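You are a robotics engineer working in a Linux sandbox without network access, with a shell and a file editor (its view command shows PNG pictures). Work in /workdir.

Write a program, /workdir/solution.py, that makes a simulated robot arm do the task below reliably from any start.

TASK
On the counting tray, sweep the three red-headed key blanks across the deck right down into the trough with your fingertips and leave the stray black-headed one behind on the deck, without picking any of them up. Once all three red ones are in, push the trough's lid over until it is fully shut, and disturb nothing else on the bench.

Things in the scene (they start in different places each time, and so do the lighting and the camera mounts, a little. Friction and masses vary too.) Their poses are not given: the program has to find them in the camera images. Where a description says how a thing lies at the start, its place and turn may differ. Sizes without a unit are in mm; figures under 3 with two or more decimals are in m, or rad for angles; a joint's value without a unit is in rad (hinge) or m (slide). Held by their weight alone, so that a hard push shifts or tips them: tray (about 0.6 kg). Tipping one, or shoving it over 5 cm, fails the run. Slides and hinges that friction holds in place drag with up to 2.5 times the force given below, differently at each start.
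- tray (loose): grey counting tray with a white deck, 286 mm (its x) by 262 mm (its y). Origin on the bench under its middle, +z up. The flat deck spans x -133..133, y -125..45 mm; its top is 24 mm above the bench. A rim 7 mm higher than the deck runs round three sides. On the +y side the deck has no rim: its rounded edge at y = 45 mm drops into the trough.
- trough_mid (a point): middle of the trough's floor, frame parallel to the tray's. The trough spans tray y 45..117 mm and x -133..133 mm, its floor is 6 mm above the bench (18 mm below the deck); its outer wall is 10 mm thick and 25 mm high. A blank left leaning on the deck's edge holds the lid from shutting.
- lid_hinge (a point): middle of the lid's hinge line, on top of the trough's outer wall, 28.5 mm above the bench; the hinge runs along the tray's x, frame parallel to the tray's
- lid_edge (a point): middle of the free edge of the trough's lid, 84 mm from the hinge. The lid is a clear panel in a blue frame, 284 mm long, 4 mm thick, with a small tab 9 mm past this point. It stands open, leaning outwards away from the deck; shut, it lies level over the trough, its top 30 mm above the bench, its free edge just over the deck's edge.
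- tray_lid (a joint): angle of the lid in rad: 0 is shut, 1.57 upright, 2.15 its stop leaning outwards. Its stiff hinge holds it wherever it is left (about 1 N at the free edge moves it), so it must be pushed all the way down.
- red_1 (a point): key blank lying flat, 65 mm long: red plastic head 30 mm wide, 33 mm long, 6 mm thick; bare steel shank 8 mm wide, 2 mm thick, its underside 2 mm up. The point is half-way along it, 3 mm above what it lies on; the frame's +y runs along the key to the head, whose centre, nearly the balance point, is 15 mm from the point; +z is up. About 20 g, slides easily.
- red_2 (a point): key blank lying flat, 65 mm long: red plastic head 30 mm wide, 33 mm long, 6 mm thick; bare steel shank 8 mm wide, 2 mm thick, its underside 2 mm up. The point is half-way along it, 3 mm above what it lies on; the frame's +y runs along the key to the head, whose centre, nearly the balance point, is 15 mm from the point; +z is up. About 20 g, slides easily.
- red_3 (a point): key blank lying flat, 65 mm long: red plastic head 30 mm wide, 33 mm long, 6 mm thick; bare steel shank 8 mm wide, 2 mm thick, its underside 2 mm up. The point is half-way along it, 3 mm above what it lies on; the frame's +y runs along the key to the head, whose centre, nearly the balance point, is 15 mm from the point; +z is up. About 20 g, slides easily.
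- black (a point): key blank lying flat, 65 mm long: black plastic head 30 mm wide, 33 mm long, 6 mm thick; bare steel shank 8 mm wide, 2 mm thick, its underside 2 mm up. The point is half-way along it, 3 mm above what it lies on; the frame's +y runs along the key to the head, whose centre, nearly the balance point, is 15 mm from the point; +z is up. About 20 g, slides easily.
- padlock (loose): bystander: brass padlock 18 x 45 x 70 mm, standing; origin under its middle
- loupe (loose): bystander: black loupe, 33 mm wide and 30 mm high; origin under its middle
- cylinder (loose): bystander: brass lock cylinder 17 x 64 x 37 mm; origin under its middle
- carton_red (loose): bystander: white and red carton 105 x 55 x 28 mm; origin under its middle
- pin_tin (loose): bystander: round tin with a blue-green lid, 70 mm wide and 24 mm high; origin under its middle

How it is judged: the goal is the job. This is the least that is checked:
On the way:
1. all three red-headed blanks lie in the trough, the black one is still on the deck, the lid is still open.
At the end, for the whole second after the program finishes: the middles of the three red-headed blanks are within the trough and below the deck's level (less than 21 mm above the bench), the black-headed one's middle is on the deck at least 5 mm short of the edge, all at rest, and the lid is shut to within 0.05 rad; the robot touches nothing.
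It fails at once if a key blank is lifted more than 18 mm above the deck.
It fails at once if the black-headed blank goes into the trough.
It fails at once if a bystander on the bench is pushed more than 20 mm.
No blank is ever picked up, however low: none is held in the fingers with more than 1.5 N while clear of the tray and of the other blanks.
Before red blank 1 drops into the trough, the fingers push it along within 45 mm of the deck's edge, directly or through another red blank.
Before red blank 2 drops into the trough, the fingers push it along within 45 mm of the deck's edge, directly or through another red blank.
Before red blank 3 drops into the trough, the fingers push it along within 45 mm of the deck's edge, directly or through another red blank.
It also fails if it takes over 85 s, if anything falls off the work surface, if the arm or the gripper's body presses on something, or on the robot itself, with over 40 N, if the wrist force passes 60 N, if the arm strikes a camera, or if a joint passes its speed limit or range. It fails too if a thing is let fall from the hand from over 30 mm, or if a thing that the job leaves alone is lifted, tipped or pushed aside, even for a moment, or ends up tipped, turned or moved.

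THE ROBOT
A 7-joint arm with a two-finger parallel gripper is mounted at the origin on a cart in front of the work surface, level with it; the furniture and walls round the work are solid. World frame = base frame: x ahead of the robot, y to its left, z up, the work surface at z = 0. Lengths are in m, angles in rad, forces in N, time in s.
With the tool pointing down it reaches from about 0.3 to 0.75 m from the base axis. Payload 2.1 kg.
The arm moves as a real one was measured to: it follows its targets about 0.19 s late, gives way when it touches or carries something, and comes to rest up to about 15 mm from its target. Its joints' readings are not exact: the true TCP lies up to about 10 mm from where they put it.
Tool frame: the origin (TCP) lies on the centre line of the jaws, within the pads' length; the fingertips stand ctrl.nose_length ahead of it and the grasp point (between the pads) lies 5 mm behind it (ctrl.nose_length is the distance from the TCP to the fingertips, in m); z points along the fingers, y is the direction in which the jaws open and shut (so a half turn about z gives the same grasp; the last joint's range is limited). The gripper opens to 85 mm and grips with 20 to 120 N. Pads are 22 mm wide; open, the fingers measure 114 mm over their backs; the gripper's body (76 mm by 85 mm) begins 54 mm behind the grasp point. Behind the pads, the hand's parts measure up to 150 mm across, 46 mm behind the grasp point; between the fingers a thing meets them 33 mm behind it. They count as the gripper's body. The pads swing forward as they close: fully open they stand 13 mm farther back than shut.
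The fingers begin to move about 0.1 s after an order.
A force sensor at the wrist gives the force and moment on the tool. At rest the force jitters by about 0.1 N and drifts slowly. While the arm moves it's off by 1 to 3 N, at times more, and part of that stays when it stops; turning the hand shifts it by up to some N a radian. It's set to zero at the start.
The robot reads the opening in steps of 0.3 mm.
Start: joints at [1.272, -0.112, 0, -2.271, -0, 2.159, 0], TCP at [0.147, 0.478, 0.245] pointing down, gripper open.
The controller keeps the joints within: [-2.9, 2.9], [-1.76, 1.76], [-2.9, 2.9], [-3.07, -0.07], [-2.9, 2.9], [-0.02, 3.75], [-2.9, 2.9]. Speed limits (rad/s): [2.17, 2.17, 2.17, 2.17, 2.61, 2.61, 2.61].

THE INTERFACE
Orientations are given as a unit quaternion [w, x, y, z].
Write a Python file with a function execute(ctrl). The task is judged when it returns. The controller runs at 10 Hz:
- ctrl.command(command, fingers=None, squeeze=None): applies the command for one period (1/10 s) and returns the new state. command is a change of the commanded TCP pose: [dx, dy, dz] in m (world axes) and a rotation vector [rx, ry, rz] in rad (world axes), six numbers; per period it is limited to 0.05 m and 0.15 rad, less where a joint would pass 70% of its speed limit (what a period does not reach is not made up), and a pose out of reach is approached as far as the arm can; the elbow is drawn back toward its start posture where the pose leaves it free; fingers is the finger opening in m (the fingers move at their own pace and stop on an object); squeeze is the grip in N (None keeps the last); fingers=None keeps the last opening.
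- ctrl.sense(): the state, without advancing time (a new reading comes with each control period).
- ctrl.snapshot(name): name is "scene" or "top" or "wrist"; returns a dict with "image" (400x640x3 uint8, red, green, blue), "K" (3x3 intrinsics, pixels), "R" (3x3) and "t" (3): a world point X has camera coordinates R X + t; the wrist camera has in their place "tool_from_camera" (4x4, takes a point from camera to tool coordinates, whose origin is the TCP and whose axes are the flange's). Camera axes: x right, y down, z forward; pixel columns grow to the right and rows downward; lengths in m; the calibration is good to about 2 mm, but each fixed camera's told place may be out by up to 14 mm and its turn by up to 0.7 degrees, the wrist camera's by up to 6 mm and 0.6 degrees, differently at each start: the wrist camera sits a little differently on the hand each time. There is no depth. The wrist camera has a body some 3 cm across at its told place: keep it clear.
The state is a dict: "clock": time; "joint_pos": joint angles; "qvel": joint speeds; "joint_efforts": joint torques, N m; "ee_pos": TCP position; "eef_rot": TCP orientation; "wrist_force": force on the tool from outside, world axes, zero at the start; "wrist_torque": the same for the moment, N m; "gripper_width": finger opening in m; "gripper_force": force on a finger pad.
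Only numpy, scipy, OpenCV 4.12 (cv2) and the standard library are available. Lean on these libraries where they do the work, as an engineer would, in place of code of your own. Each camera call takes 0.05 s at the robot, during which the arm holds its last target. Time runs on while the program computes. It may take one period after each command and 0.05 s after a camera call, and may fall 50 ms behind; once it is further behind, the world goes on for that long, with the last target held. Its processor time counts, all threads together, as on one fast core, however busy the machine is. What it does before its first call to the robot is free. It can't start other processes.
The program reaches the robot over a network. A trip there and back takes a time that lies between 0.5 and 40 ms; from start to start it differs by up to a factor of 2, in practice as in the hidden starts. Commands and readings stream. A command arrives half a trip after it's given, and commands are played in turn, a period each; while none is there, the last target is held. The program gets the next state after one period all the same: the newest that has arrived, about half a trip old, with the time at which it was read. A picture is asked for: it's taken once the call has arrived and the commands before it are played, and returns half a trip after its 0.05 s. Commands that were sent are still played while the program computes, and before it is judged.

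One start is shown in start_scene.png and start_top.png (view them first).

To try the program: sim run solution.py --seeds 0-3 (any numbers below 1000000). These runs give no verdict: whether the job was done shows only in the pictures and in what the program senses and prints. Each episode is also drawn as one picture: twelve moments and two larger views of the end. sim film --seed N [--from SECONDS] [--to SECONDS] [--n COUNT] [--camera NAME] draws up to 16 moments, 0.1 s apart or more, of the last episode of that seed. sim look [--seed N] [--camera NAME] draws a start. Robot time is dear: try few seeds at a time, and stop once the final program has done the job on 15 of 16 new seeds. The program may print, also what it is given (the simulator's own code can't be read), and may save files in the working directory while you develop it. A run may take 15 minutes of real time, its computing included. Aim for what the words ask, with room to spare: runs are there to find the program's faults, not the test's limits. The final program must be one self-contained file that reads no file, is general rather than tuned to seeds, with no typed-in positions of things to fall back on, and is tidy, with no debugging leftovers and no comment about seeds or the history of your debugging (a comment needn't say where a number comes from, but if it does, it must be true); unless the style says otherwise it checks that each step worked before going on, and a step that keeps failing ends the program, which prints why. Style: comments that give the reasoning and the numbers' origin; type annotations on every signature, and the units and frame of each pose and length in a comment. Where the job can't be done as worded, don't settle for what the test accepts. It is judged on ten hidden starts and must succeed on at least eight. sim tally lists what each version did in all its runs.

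View /workdir/start_scene.png

View /workdir/start_top.png

```bash
cd /workdir; ls -la; sim --help; sim run --help; sim look --help; sim film --help; nproc; python3 -V
```

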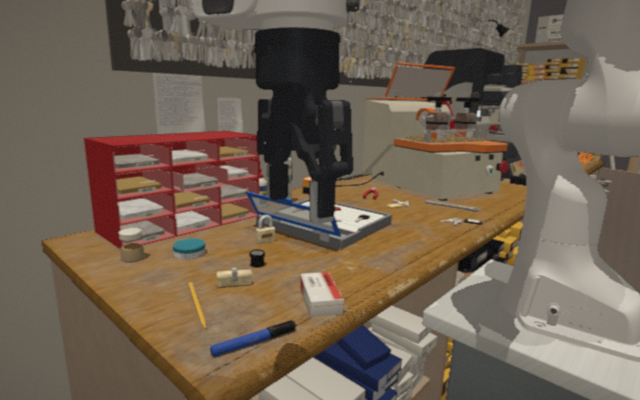

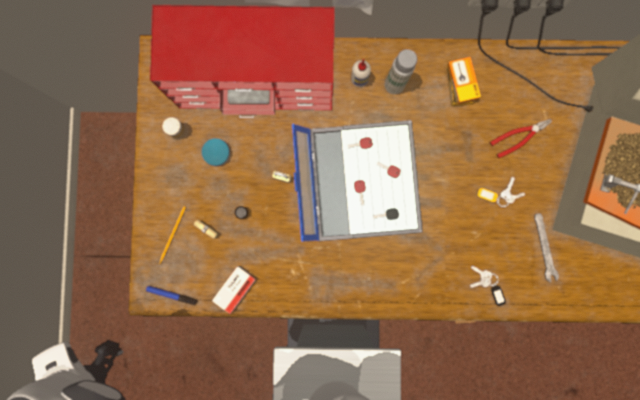

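```text
total 708
drwxr-xr-x  3 agent agent   4096 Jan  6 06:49 .
drwxr-xr-x 23 root  root    4096 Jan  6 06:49 ..
drwxr-xr-x  2 agent agent   4096 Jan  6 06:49 pics
-rw-r--r--  1 agent agent 374637 Jan  1  1970 start_scene.png
-rw-r--r--  1 agent agent 334113 Jan  1  1970 start_top.png
usage: sim [-h] {run,look,film,tally} ...

positional arguments:
  {run,look,film,tally}

options:
  -h, --help            show this help message and exit
usage: sim run [-h] [--seeds SEEDS] [--film] program

positional arguments:
  program

options:
  -h, --help     show this help message and exit
  --seeds SEEDS
  --film
usage: sim look [-h] [--seed SEED] [--camera CAMERA]

options:
  -h, --help       show this help message and exit
  --seed SEED
  --camera CAMERA
usage: sim film [-h] [--seed SEED] [--from START] [--to STOP] [--n N]
                [--camera CAMERA]

options:
  -h, --help       show this help message and exit
  --seed SEED
  --from START
  --to STOP
  --n N
  --camera CAMERA
4
Python 3.13.15
```

```bash
cd /workdir; for s in 1 2 3 4 5 6 7 8; do sim look --seed $s --camera top; done; sim look --seed 1 --camera wrist; ls pics; python3 -c "import matplotlib; print('mpl')"; pip list 2>/dev/null
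```

```text
picture: /workdir/pics/look_1.png
picture: /workdir/pics/look_2.png
picture: /workdir/pics/look_3.png
picture: /workdir/pics/look_4.png
picture: /workdir/pics/look_5.png
picture: /workdir/pics/look_6.png
picture: /workdir/pics/look_7.png
picture: /workdir/pics/look_8.png
picture: /workdir/pics/look_9.png
look_1.png
look_2.png
look_3.png
look_4.png
look_5.png
look_6.png
look_7.png
look_8.png
look_9.png
Traceback (most recent call last):
  File "<string>", line 1, in <module>
    import matplotlib; print('mpl')
    ^^^^^^^^^^^^^^^^^
ModuleNotFoundError: No module named 'matplotlib'
```

```bash
cd /workdir; python3 -c "
import cv2,numpy as np
ims=[cv2.imread(f'pics/look_{i}.png') for i in range(1,9)]
print(ims[0].shape)
ims=[cv2.resize(i[60:320,200:500],None,fx=1.6,fy=1.6,interpolation=cv2.INTER_CUBIC) for i in ims]
cv2.imwrite('m.png',np.vstack([np.hstack(ims[:4]),np.hstack(ims[4:])]))"
```

View /workdir/m.png

View /workdir/pics/look_9.png

```text
(400, 640, 3)
```

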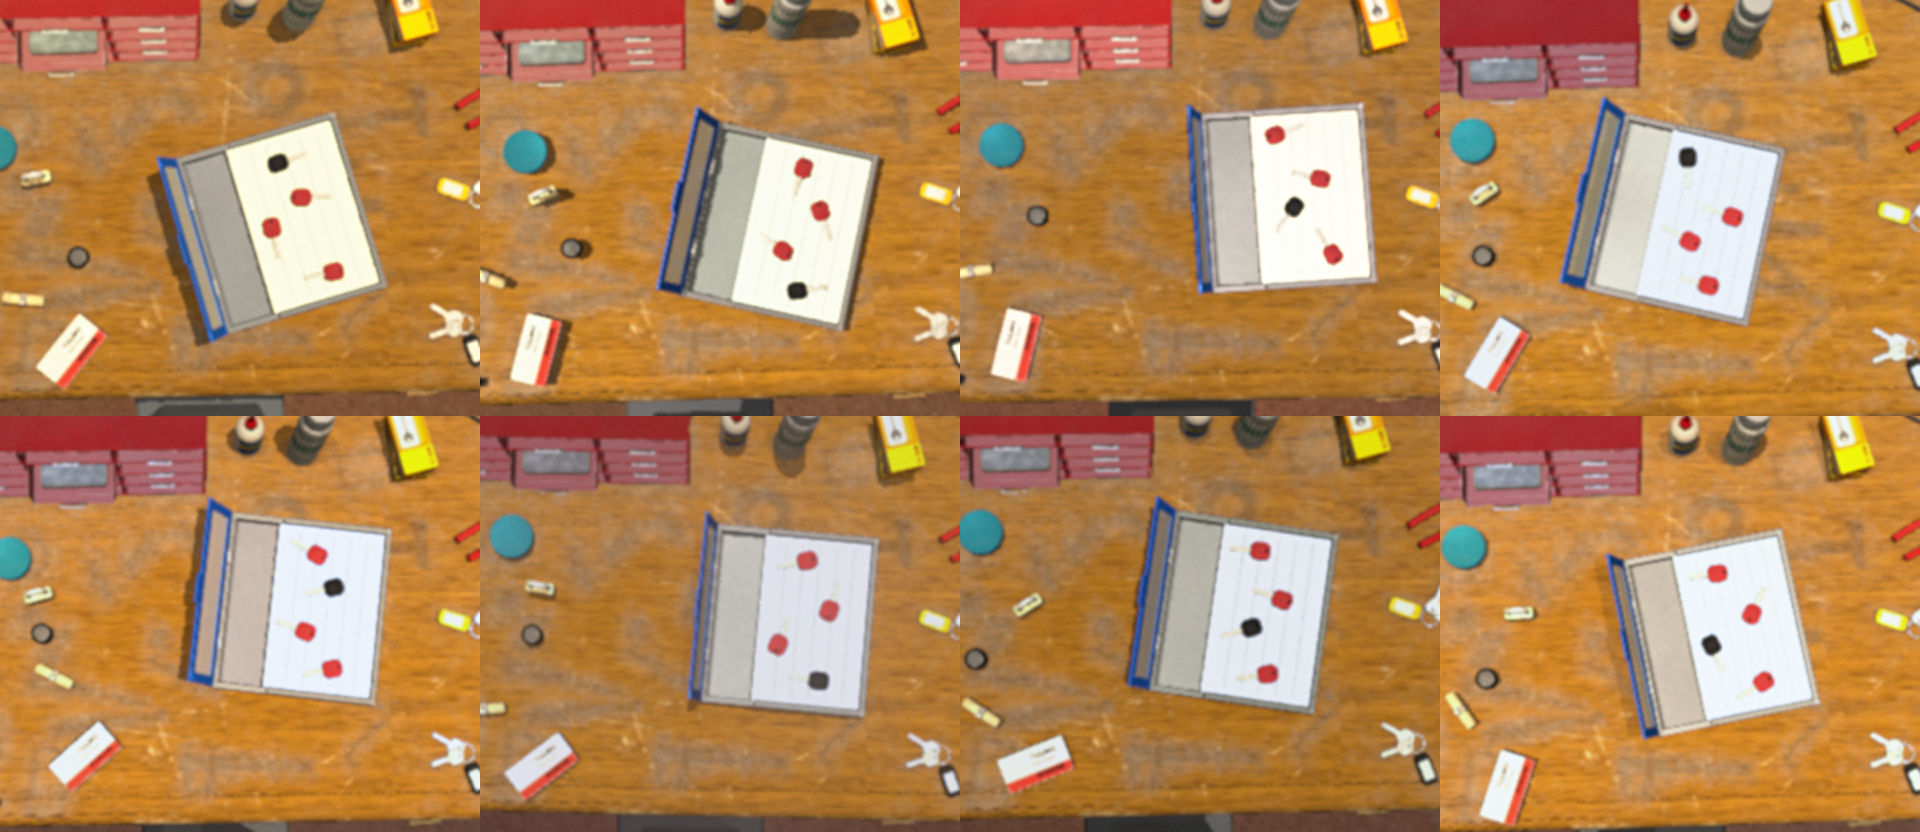

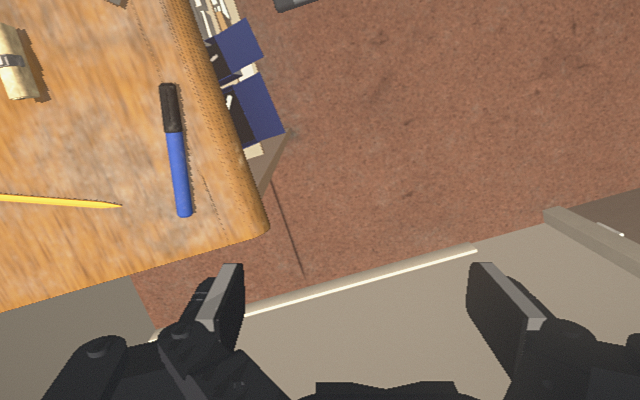

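```bash
cd /workdir; mkdir -p d; cat > probe.py <<'E'
import numpy as np, cv2, pickle, time
from scipy.spatial.transform import Rotation as Rot
np.set_printoptions(precision=4,suppress=True)
def execute(ctrl):
    s=ctrl.sense(); print(s, ctrl.nose_length, [a for a in dir(ctrl) if a[0]!='_'])
    out={}
    for n in ('top','scene','wrist'):
        p=ctrl.snapshot(n); out[n]=p; print(n,{k:v for k,v in p.items() if k!='image'})
    q=s['eef_rot']; R=Rot.from_quat([*q[1:],q[0]]); print(R.as_matrix())
    pickle.dump(out,open('d/p0.pkl','wb'))
E
sim run probe.py --seeds 1
```

```text
seed 1: ran (1.47 s)
  peaks (forces smoothed over 0.04 s; joint_speed as a share of its limit): {'wrist_N': 0.07, 'joint_speed': 0.0}
  printed:
    {'clock': 0.0, 'joint_pos': array([ 1.272 , -0.1123, -0.    , -2.2708,  0.    ,  2.1593, -0.    ]), 'qvel': array([-0.001 , -0.0002,  0.0011,  0.0008,  0.0008,  0.0013,  0.0004]), 'joint_efforts': array([ -0.0064, -25.795 ,  -0.1337,  22.382 ,   0.5893,   2.4169,
            -0.033 ]), 'ee_pos': array([0.1472, 0.478 , 0.2457]), 'eef_rot': array([-0.0003,  0.8045,  0.594 ,  0.0003]), 'wrist_force': array([0., 0., 0.]), 'wrist_torque': array([ 0.0044, -0.0102,  0.003 ]), 'gripper_force': 0.0, 'gripper_width': 0.08551399999999999} 0.014 ['MotionError', 'command', 'nose_length', 'sense', 'snapshot']
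    top {'K': array([[552.033 ,   0.    , 324.098 ],
           [  0.    , 552.033 , 206.1628],
           [  0.    ,   0.    ,   1.    ]]), 'R': array([[-0.019 , -0.9998,  0.0003],
           [-0.9986,  0.019 , -0.0495],
           [ 0.0495, -0.0013, -0.9988]]), 't': array([0.0531, 0.4686, 1.3737])}
    scene {'K': array([[393.8281,   0.    , 315.0782],
           [  0.    , 393.8281, 196.4498],
           [  0.    ,   0.    ,   1.    ]]), 'R': array([[-0.7383, -0.6744, -0.0081],
           [-0.1829,  0.2118, -0.9601],
           [ 0.6492, -0.7073, -0.2797]]), 't': array([0.4174, 0.1575, 0.7089])}
    wrist {'K': array([[376.4395,   0.    , 315.974 ],
           [  0.    , 376.4395, 191.5555],
           [  0.    ,   0.    ,   1.    ]]), 'tool_from_camera': array([[-0.001 ,  0.9581,  0.2864, -0.0731],
           [-1.    , -0.001 , -0.0002,  0.0188],
           [ 0.0002, -0.2864,  0.9581, -0.1296],
           [ 0.    ,  0.    ,  0.    ,  1.    ]])}
    [[ 0.2944  0.9557  0.0002]
     [ 0.9557 -0.2944  0.0008]
     [ 0.0009 -0.     -1.    ]]
1 run
```

```bash
cd /workdir; cat > probe.py <<'E'
import numpy as np, cv2, pickle, time
from scipy.spatial.transform import Rotation as Rot
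np.set_printoptions(precision=4,suppress=True)
def find_tray(p):
    im=p['image']; 
    xs=np.arange(0.25,0.85,0.002); ys=np.arange(-0.4,0.4,0.002)
    X,Y=np.meshgrid(xs,ys); P=np.stack([X,Y,0*X+0.024],-1)@p['R'].T+p['t']; uv=P@p['K'].T; uv=(uv[...,:2]/uv[...,2:]).astype(np.float32)
    o=cv2.remap(im,uv[...,0],uv[...,1],cv2.INTER_LINEAR)
    b=o.min(2); m=(b>0.92*np.percentile(b,95)).astype(np.uint8)
    m=cv2.morphologyEx(m,cv2.MORPH_OPEN,np.ones((3,3)))
    c=max(cv2.findContours(m,cv2.RETR_EXTERNAL,cv2.CHAIN_APPROX_NONE)[0],key=cv2.contourArea)
    (cx,cy),(w,h),a=cv2.minAreaRect(c); a=np.radians(a)
    if w<h: a+=np.pi/2
    a=(a+np.pi/2)%np.pi-np.pi/2
    print(w*2,h*2,a)
    c=np.array([0.25+cx*.002,-0.4+cy*.002]); return c+0.04*np.array([-np.sin(a),np.cos(a)]),a
def execute(ctrl):
    s=ctrl.sense(); log=[]; shots=[]
    def rot(s): q=s['eef_rot']; return Rot.from_quat([*q[1:],q[0]])
    def snap(n):
        p=ctrl.snapshot(n); p['s']=ctrl.sense(); p['name']=n; shots.append(p); return p
    c,a=find_tray(snap('top')); snap('wrist')
    Rt=Rot.from_euler('z',a)
    def W(x,y,z): return Rt.apply([x,y,z])+[*c,0]
    st={'p':s['ee_pos'].copy(),'R':rot(s)}
    def step(p,R,f=None):
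        s=ctrl.command([*(p-st['p']),*(R*st['R'].inv()).as_rotvec()],fingers=f); st['p']=p.copy(); st['R']=R
        log.append((p.copy(),R.as_rotvec(),s)); return s
    def move(p,R,T,f=None,hold=5):
        p0,R0=st['p'],st['R']; n=int(T*10); rv=(R*R0.inv()).as_rotvec()
        for i in range(1,n+1):
            u=i/n; u=u*u*(3-2*u); step(p0+(p-p0)*u,Rot.from_rotvec(rv*u)*R0,f)
        for i in range(hold): s=step(p,R,f)
        s=ctrl.sense(); print(round(s['clock'],1),'err',(s['ee_pos']-p)*1000,(rot(s)*R.inv()).as_rotvec(),s['wrist_force'],s['gripper_width'],s['joint_pos'])
    D=lambda yaw:Rot.from_euler('z',yaw)*Rot.from_euler('x',np.pi)
    move(np.array([.42,.25,.26]),D(0),2.5,hold=0)
    R=D(a-np.pi/2)
    move(W(0,-0.02,0.22),R,2.5,hold=8); snap('wrist'); snap('top')
    move(W(0,-0.02,0.15),R,1,0.016,hold=8); snap('wrist')
    move(W(0,0.0,0.10),R,1,0.0,hold=8); snap('wrist')
    move(W(0,-0.1,0.07),R,1,0.016,hold=8); snap('wrist')
    move(W(0,0.04,0.07),R,2.5,0.016,hold=8); snap('wrist')
    move(W(0.05,-0.1,0.07),R,1.5,0.016,hold=8); snap('wrist')
    p=st['p'].copy()
    f0=ctrl.sense()['wrist_force'][2]
    for i in range(60):
        p[2]-=0.001; s=step(p,R)
        print(i,round(p[2],4),s['ee_pos'],s['wrist_force'])
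        if s['wrist_force'][2]-f0>6: break
    snap('wrist')
    for i in range(12):
        p[2]+=0.001; s=step(p,R)
        print(i,round(p[2],4),s['ee_pos'],s['wrist_force'])
    pickle.dump((shots,log,c,a),open('d/p1.pkl','wb'))
E
sim run probe.py --seeds 1; python3 -c "
import pickle,cv2,numpy as np
shots,log,c,a=pickle.load(open('d/p1.pkl','rb'))
ims=[p['image'][...,::-1] for p in shots[1:]]
cv2.imwrite('m.png',np.vstack([np.hstack(ims[i:i+3]) for i in (0,3,6)]))"
```

View /workdir/m.png

```text
seed 1: ran (23.6 s)
  peaks (forces smoothed over 0.04 s; joint_speed as a share of its limit): {'wrist_N': 6.88, 'joint_speed': 0.17}
  printed:
    259.4137268066406 164.8759765625 0.26916747236328753
    2.6 err [-9.7448  4.1884 -2.7315] [ 0.025  -0.0037  0.0445] [-1.0644  0.2134  0.851 ] 0.08551399999999999 [ 0.7719 -0.1921 -0.2182 -2.325  -0.026   2.1532  0.527 ]
    5.9 err [-8.1759 -0.8041 -1.564 ] [-0.0105  0.0137  0.0232] [-1.8848  1.5015 -0.0506] 0.08551399999999999 [ 0.0544 -0.0994 -0.2476 -2.3253 -0.0469  2.2171  1.115 ]
    7.8 err [-2.5485 -1.931  -0.1569] [-0.0164  0.0198  0.0083] [-1.6683  1.4096  0.3159] 0.015885999999999997 [-0.058   0.0351 -0.1365 -2.3681 -0.0222  2.3865  1.1151]
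    9.7 err [-2.0705 -2.2576  0.5019] [-0.0115  0.018   0.0251] [-1.3021  1.3912  0.2542] 0.0 [-0.0936  0.1163 -0.0667 -2.4211 -0.0115  2.5213  1.126 ]
    11.6 err [-7.2798  1.5925  0.4354] [-0.0127  0.0169 -0.0013] [-1.2658  1.2251  0.0938] 0.015885999999999997 [-0.2496  0.2836 -0.0752 -2.2773  0.0066  2.5481  0.9756]
    14.9 err [ 2.2141 -1.2386 -5.7388] [0.0104 0.0203 0.0112] [-1.5714  1.4741 -0.1234] 0.015885999999999997 [-0.1176  0.1794  0.0286 -2.4595  0.0066  2.6177  1.1954]
    17.3 err [-3.5091  1.9364 -0.5914] [-0.0106 -0.0077 -0.0088] [-1.7945  1.4575  0.1663] 0.015885999999999997 [-0.2449  0.379  -0.0325 -2.1312  0.0066  2.5203  1.0302]
    0 0.069 [ 0.5551 -0.1594  0.0694] [-1.7021  1.4607  0.0774]
    1 0.068 [ 0.5551 -0.1594  0.0693] [-1.5426  1.4749  0.0447]
    2 0.067 [ 0.5549 -0.1593  0.0689] [-1.8333  1.3819  0.1044]
    3 0.066 [ 0.5546 -0.1592  0.0682] [-1.421   1.8873 -0.0022]
    4 0.065 [ 0.5541 -0.1591  0.0672] [-1.5196  1.8966  0.1668]
    5 0.064 [ 0.5538 -0.159   0.0662] [-1.3674  1.9482  0.0427]
    6 0.063 [ 0.5535 -0.159   0.0652] [-1.6066  1.7116  0.0758]
    7 0.062 [ 0.5532 -0.1591  0.0643] [-1.4839  1.5083  0.1046]
    8 0.061 [ 0.553  -0.1591  0.0634] [-1.5356  1.1159  0.3581]
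    9 0.06 [ 0.5527 -0.159   0.0625] [-1.0239  1.1446  0.1124]
    10 0.059 [ 0.5525 -0.1589  0.0616] [-1.5544  1.209   0.2402]
    11 0.058 [ 0.5523 -0.1588  0.0607] [-1.8368  1.2748  0.5616]
    12 0.057 [ 0.5521 -0.1587  0.0598] [-1.3841  1.2971 -0.0247]
    13 0.056 [ 0.5519 -0.1586  0.0589] [-1.4508  0.7726  0.1481]
    14 0.055 [ 0.5516 -0.1586  0.058 ] [-1.489   1.3622  0.1607]
    15 0.054 [ 0.5514 -0.1585  0.0571] [-1.3038  0.8858  0.365 ]
    16 0.053 [ 0.5512 -0.1584  0.0562] [-1.584   1.016   0.2113]
    17 0.052 [ 0.551  -0.1583  0.0553] [-1.4857  0.7215 -0.0811]
    18 0.051 [ 0.5507 -0.1582  0.0544] [-1.0497  0.8992  0.1351]
    19 0.05 [ 0.5507 -0.1582  0.0535] [-1.2905  1.0615  0.1184]
    20 0.049 [ 0.5506 -0.1582  0.0525] [-1.2283  1.1868  0.0239]
    21 0.048 [ 0.5507 -0.1582  0.0515] [-1.2532  0.7982 -0.0924]
    22 0.047 [ 0.5507 -0.1582  0.0505] [-1.5828  1.0795  0.0706]
    23 0.046 [ 0.5506 -0.1582  0.0495] [-1.7617  1.0663  0.0673]
    24 0.045 [ 0.5506 -0.1581  0.0485] [-1.313   1.0335 -0.0034]
    25 0.044 [ 0.5507 -0.1581  0.0475] [-1.6311  1.0344 -0.0621]
    26 0.043 [ 0.5507 -0.1581  0.0465] [-1.7877  1.1917  0.0594]
    27 0.042 [ 0.5507 -0.1581  0.0456] [-1.7885  1.4503  0.1599]
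    28 0.041 [ 0.5509 -0.1583  0.0452] [-1.7703  1.812   1.303 ]
    29 0.04 [ 0.551  -0.1583  0.0452] [-2.119   1.2826  1.7898]
    30 0.039 [ 0.551  -0.1583  0.0452] [-2.2399  1.4343  2.1116]
    31 0.038 [ 0.551  -0.1584  0.0451] [-2.3746  1.3863  2.8718]
    32 0.037 [ 0.551  -0.1584  0.0451] [-2.5205  1.3096  3.4719]
    33 0.036 [ 0.551  -0.1584  0.0451] [-2.7539  1.3113  4.2575]
    34 0.035 [ 0.551  -0.1585  0.045 ] [-3.0034  1.202   4.8632]
    35 0.034 [ 0.551  -0.1585  0.045 ] [-3.1154  1.3229  5.3006]
    36 0.033 [ 0.551  -0.1585  0.045 ] [-3.3535  1.4674  5.9645]
    0 0.034 [ 0.551  -0.1586  0.0449] [-3.4072  1.4865  6.5968]
    1 0.035 [ 0.551  -0.1586  0.0449] [-3.362   1.4405  6.6602]
    2 0.036 [ 0.551  -0.1586  0.0449] [-3.5644  1.4204  6.4853]
    3 0.037 [ 0.5511 -0.1586  0.0449] [-3.7146  1.4853  6.3351]
    4 0.038 [ 0.5512 -0.1585  0.045 ] [-3.1825  1.4603  5.2837]
    5 0.039 [ 0.5512 -0.1585  0.045 ] [-3.2293  1.504   5.2254]
    6 0.04 [ 0.5513 -0.1585  0.0451] [-2.3356  1.5234  3.7915]
    7 0.041 [ 0.5514 -0.1585  0.0451] [-2.6267  1.2884  3.5063]
    8 0.042 [ 0.5515 -0.1585  0.0452] [-2.2586  1.2574  2.5965]
    9 0.043 [ 0.5516 -0.1584  0.0452] [-1.9415  1.2923  1.8523]
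    10 0.044 [ 0.5516 -0.1584  0.0453] [-1.8109  1.3339  1.3575]
    11 0.045 [ 0.5517 -0.1584  0.0453] [-1.5792  1.1619  0.8089]
seed 1 drawn, picture: /workdir/pics/film_2_1.png
1 run
```

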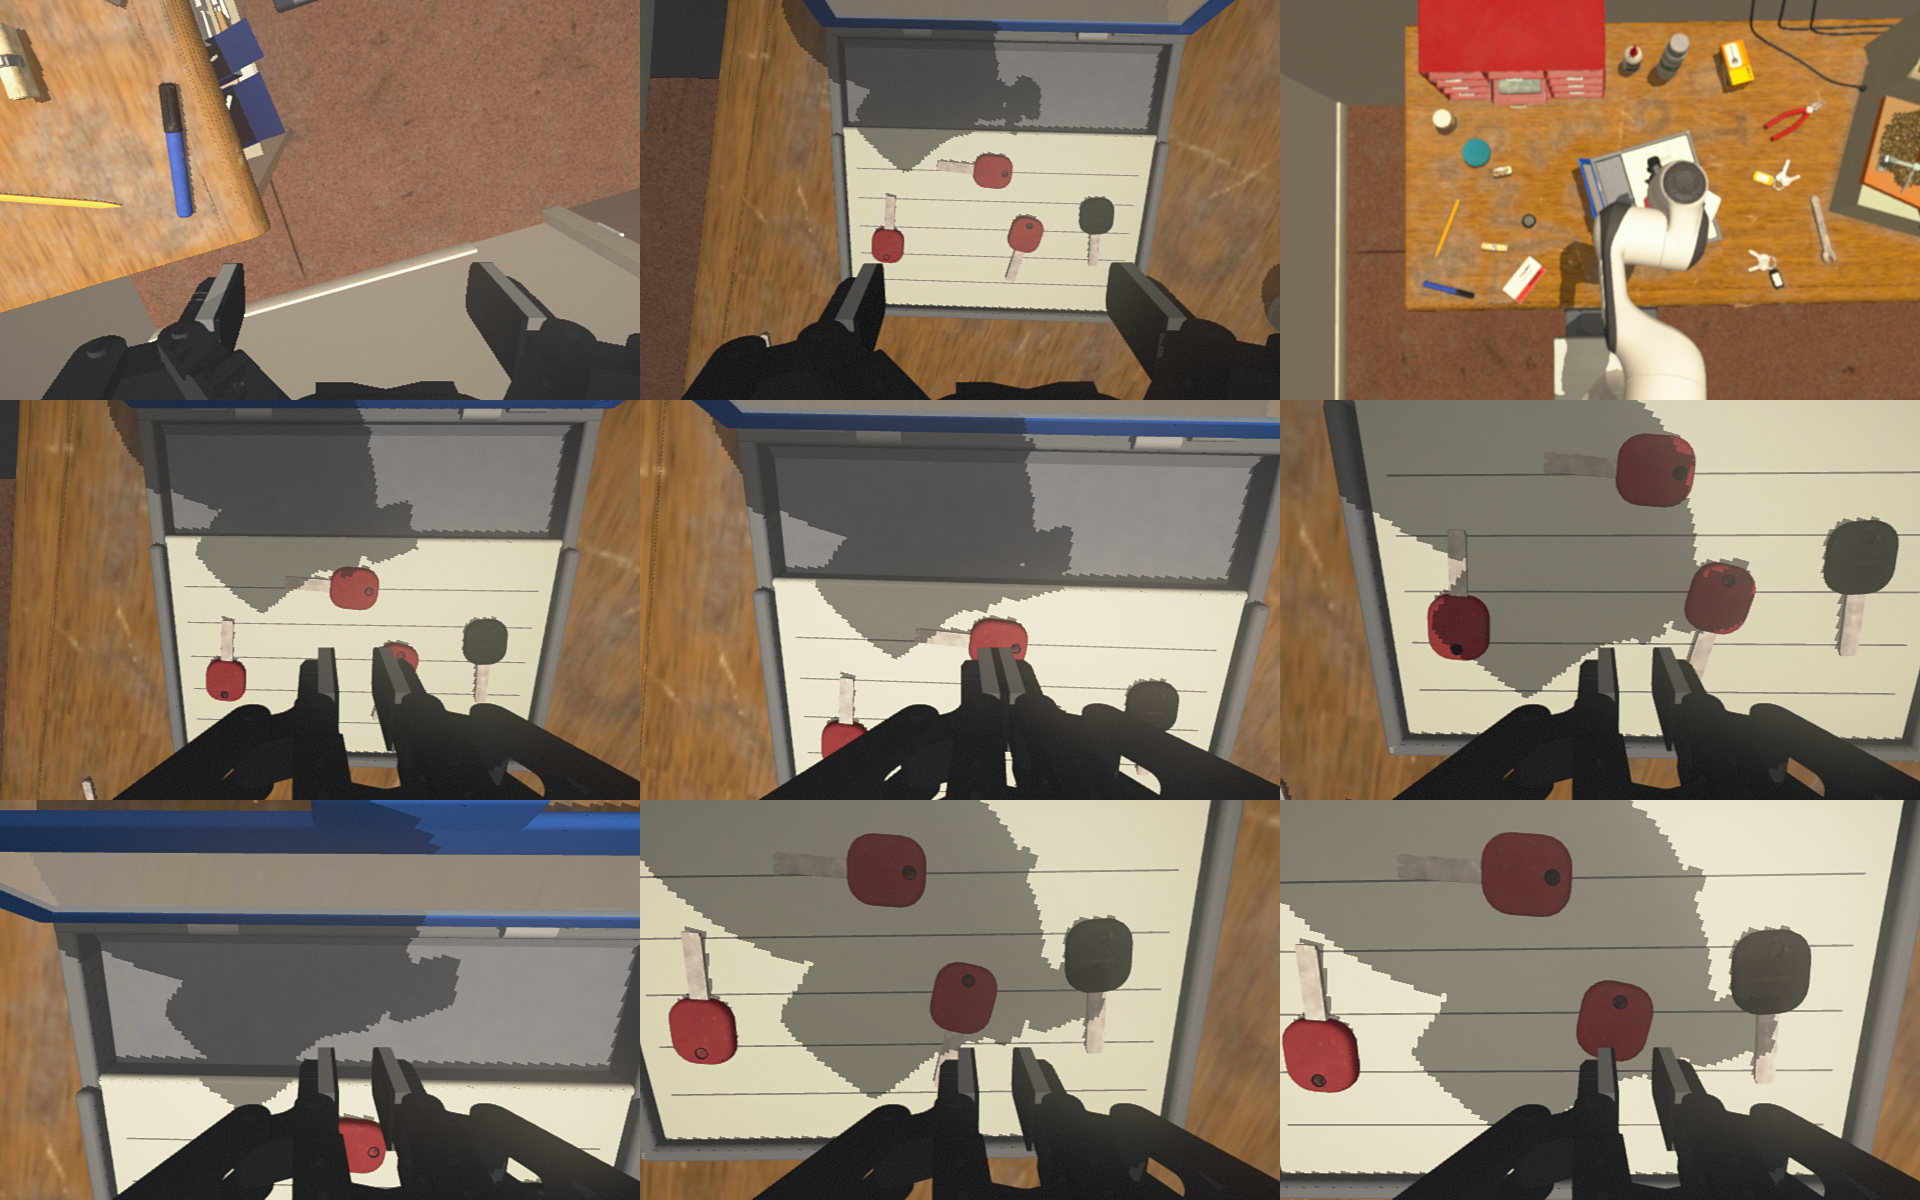

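```bash
cd /workdir; rm pics/look_*; for s in $(seq 10 33); do sim look --seed $s --camera top; done | awk '{print $2}' > l.txt; python3 -c "
import cv2,numpy as np,pickle
ims=[cv2.imread(f.strip()) for f in open('l.txt')]
ims=[cv2.resize(i[105:280,265:455],None,fx=1.7,fy=1.7,interpolation=cv2.INTER_CUBIC) for i in ims]
ims=[(255*(i/255.)**2).astype(np.uint8) for i in ims]
cv2.imwrite('m.png',np.vstack([np.hstack(ims[i:i+6]) for i in range(0,24,6)]))
shots,log,c,a=pickle.load(open('d/p1.pkl','rb'))
A=cv2.resize(shots[2]['image'][100:380,170:560,::-1],None,fx=4,fy=4,interpolation=cv2.INTER_CUBIC)
cv2.imwrite('m2.png',A)
"
```

View /workdir/m.png

View /workdir/m2.png

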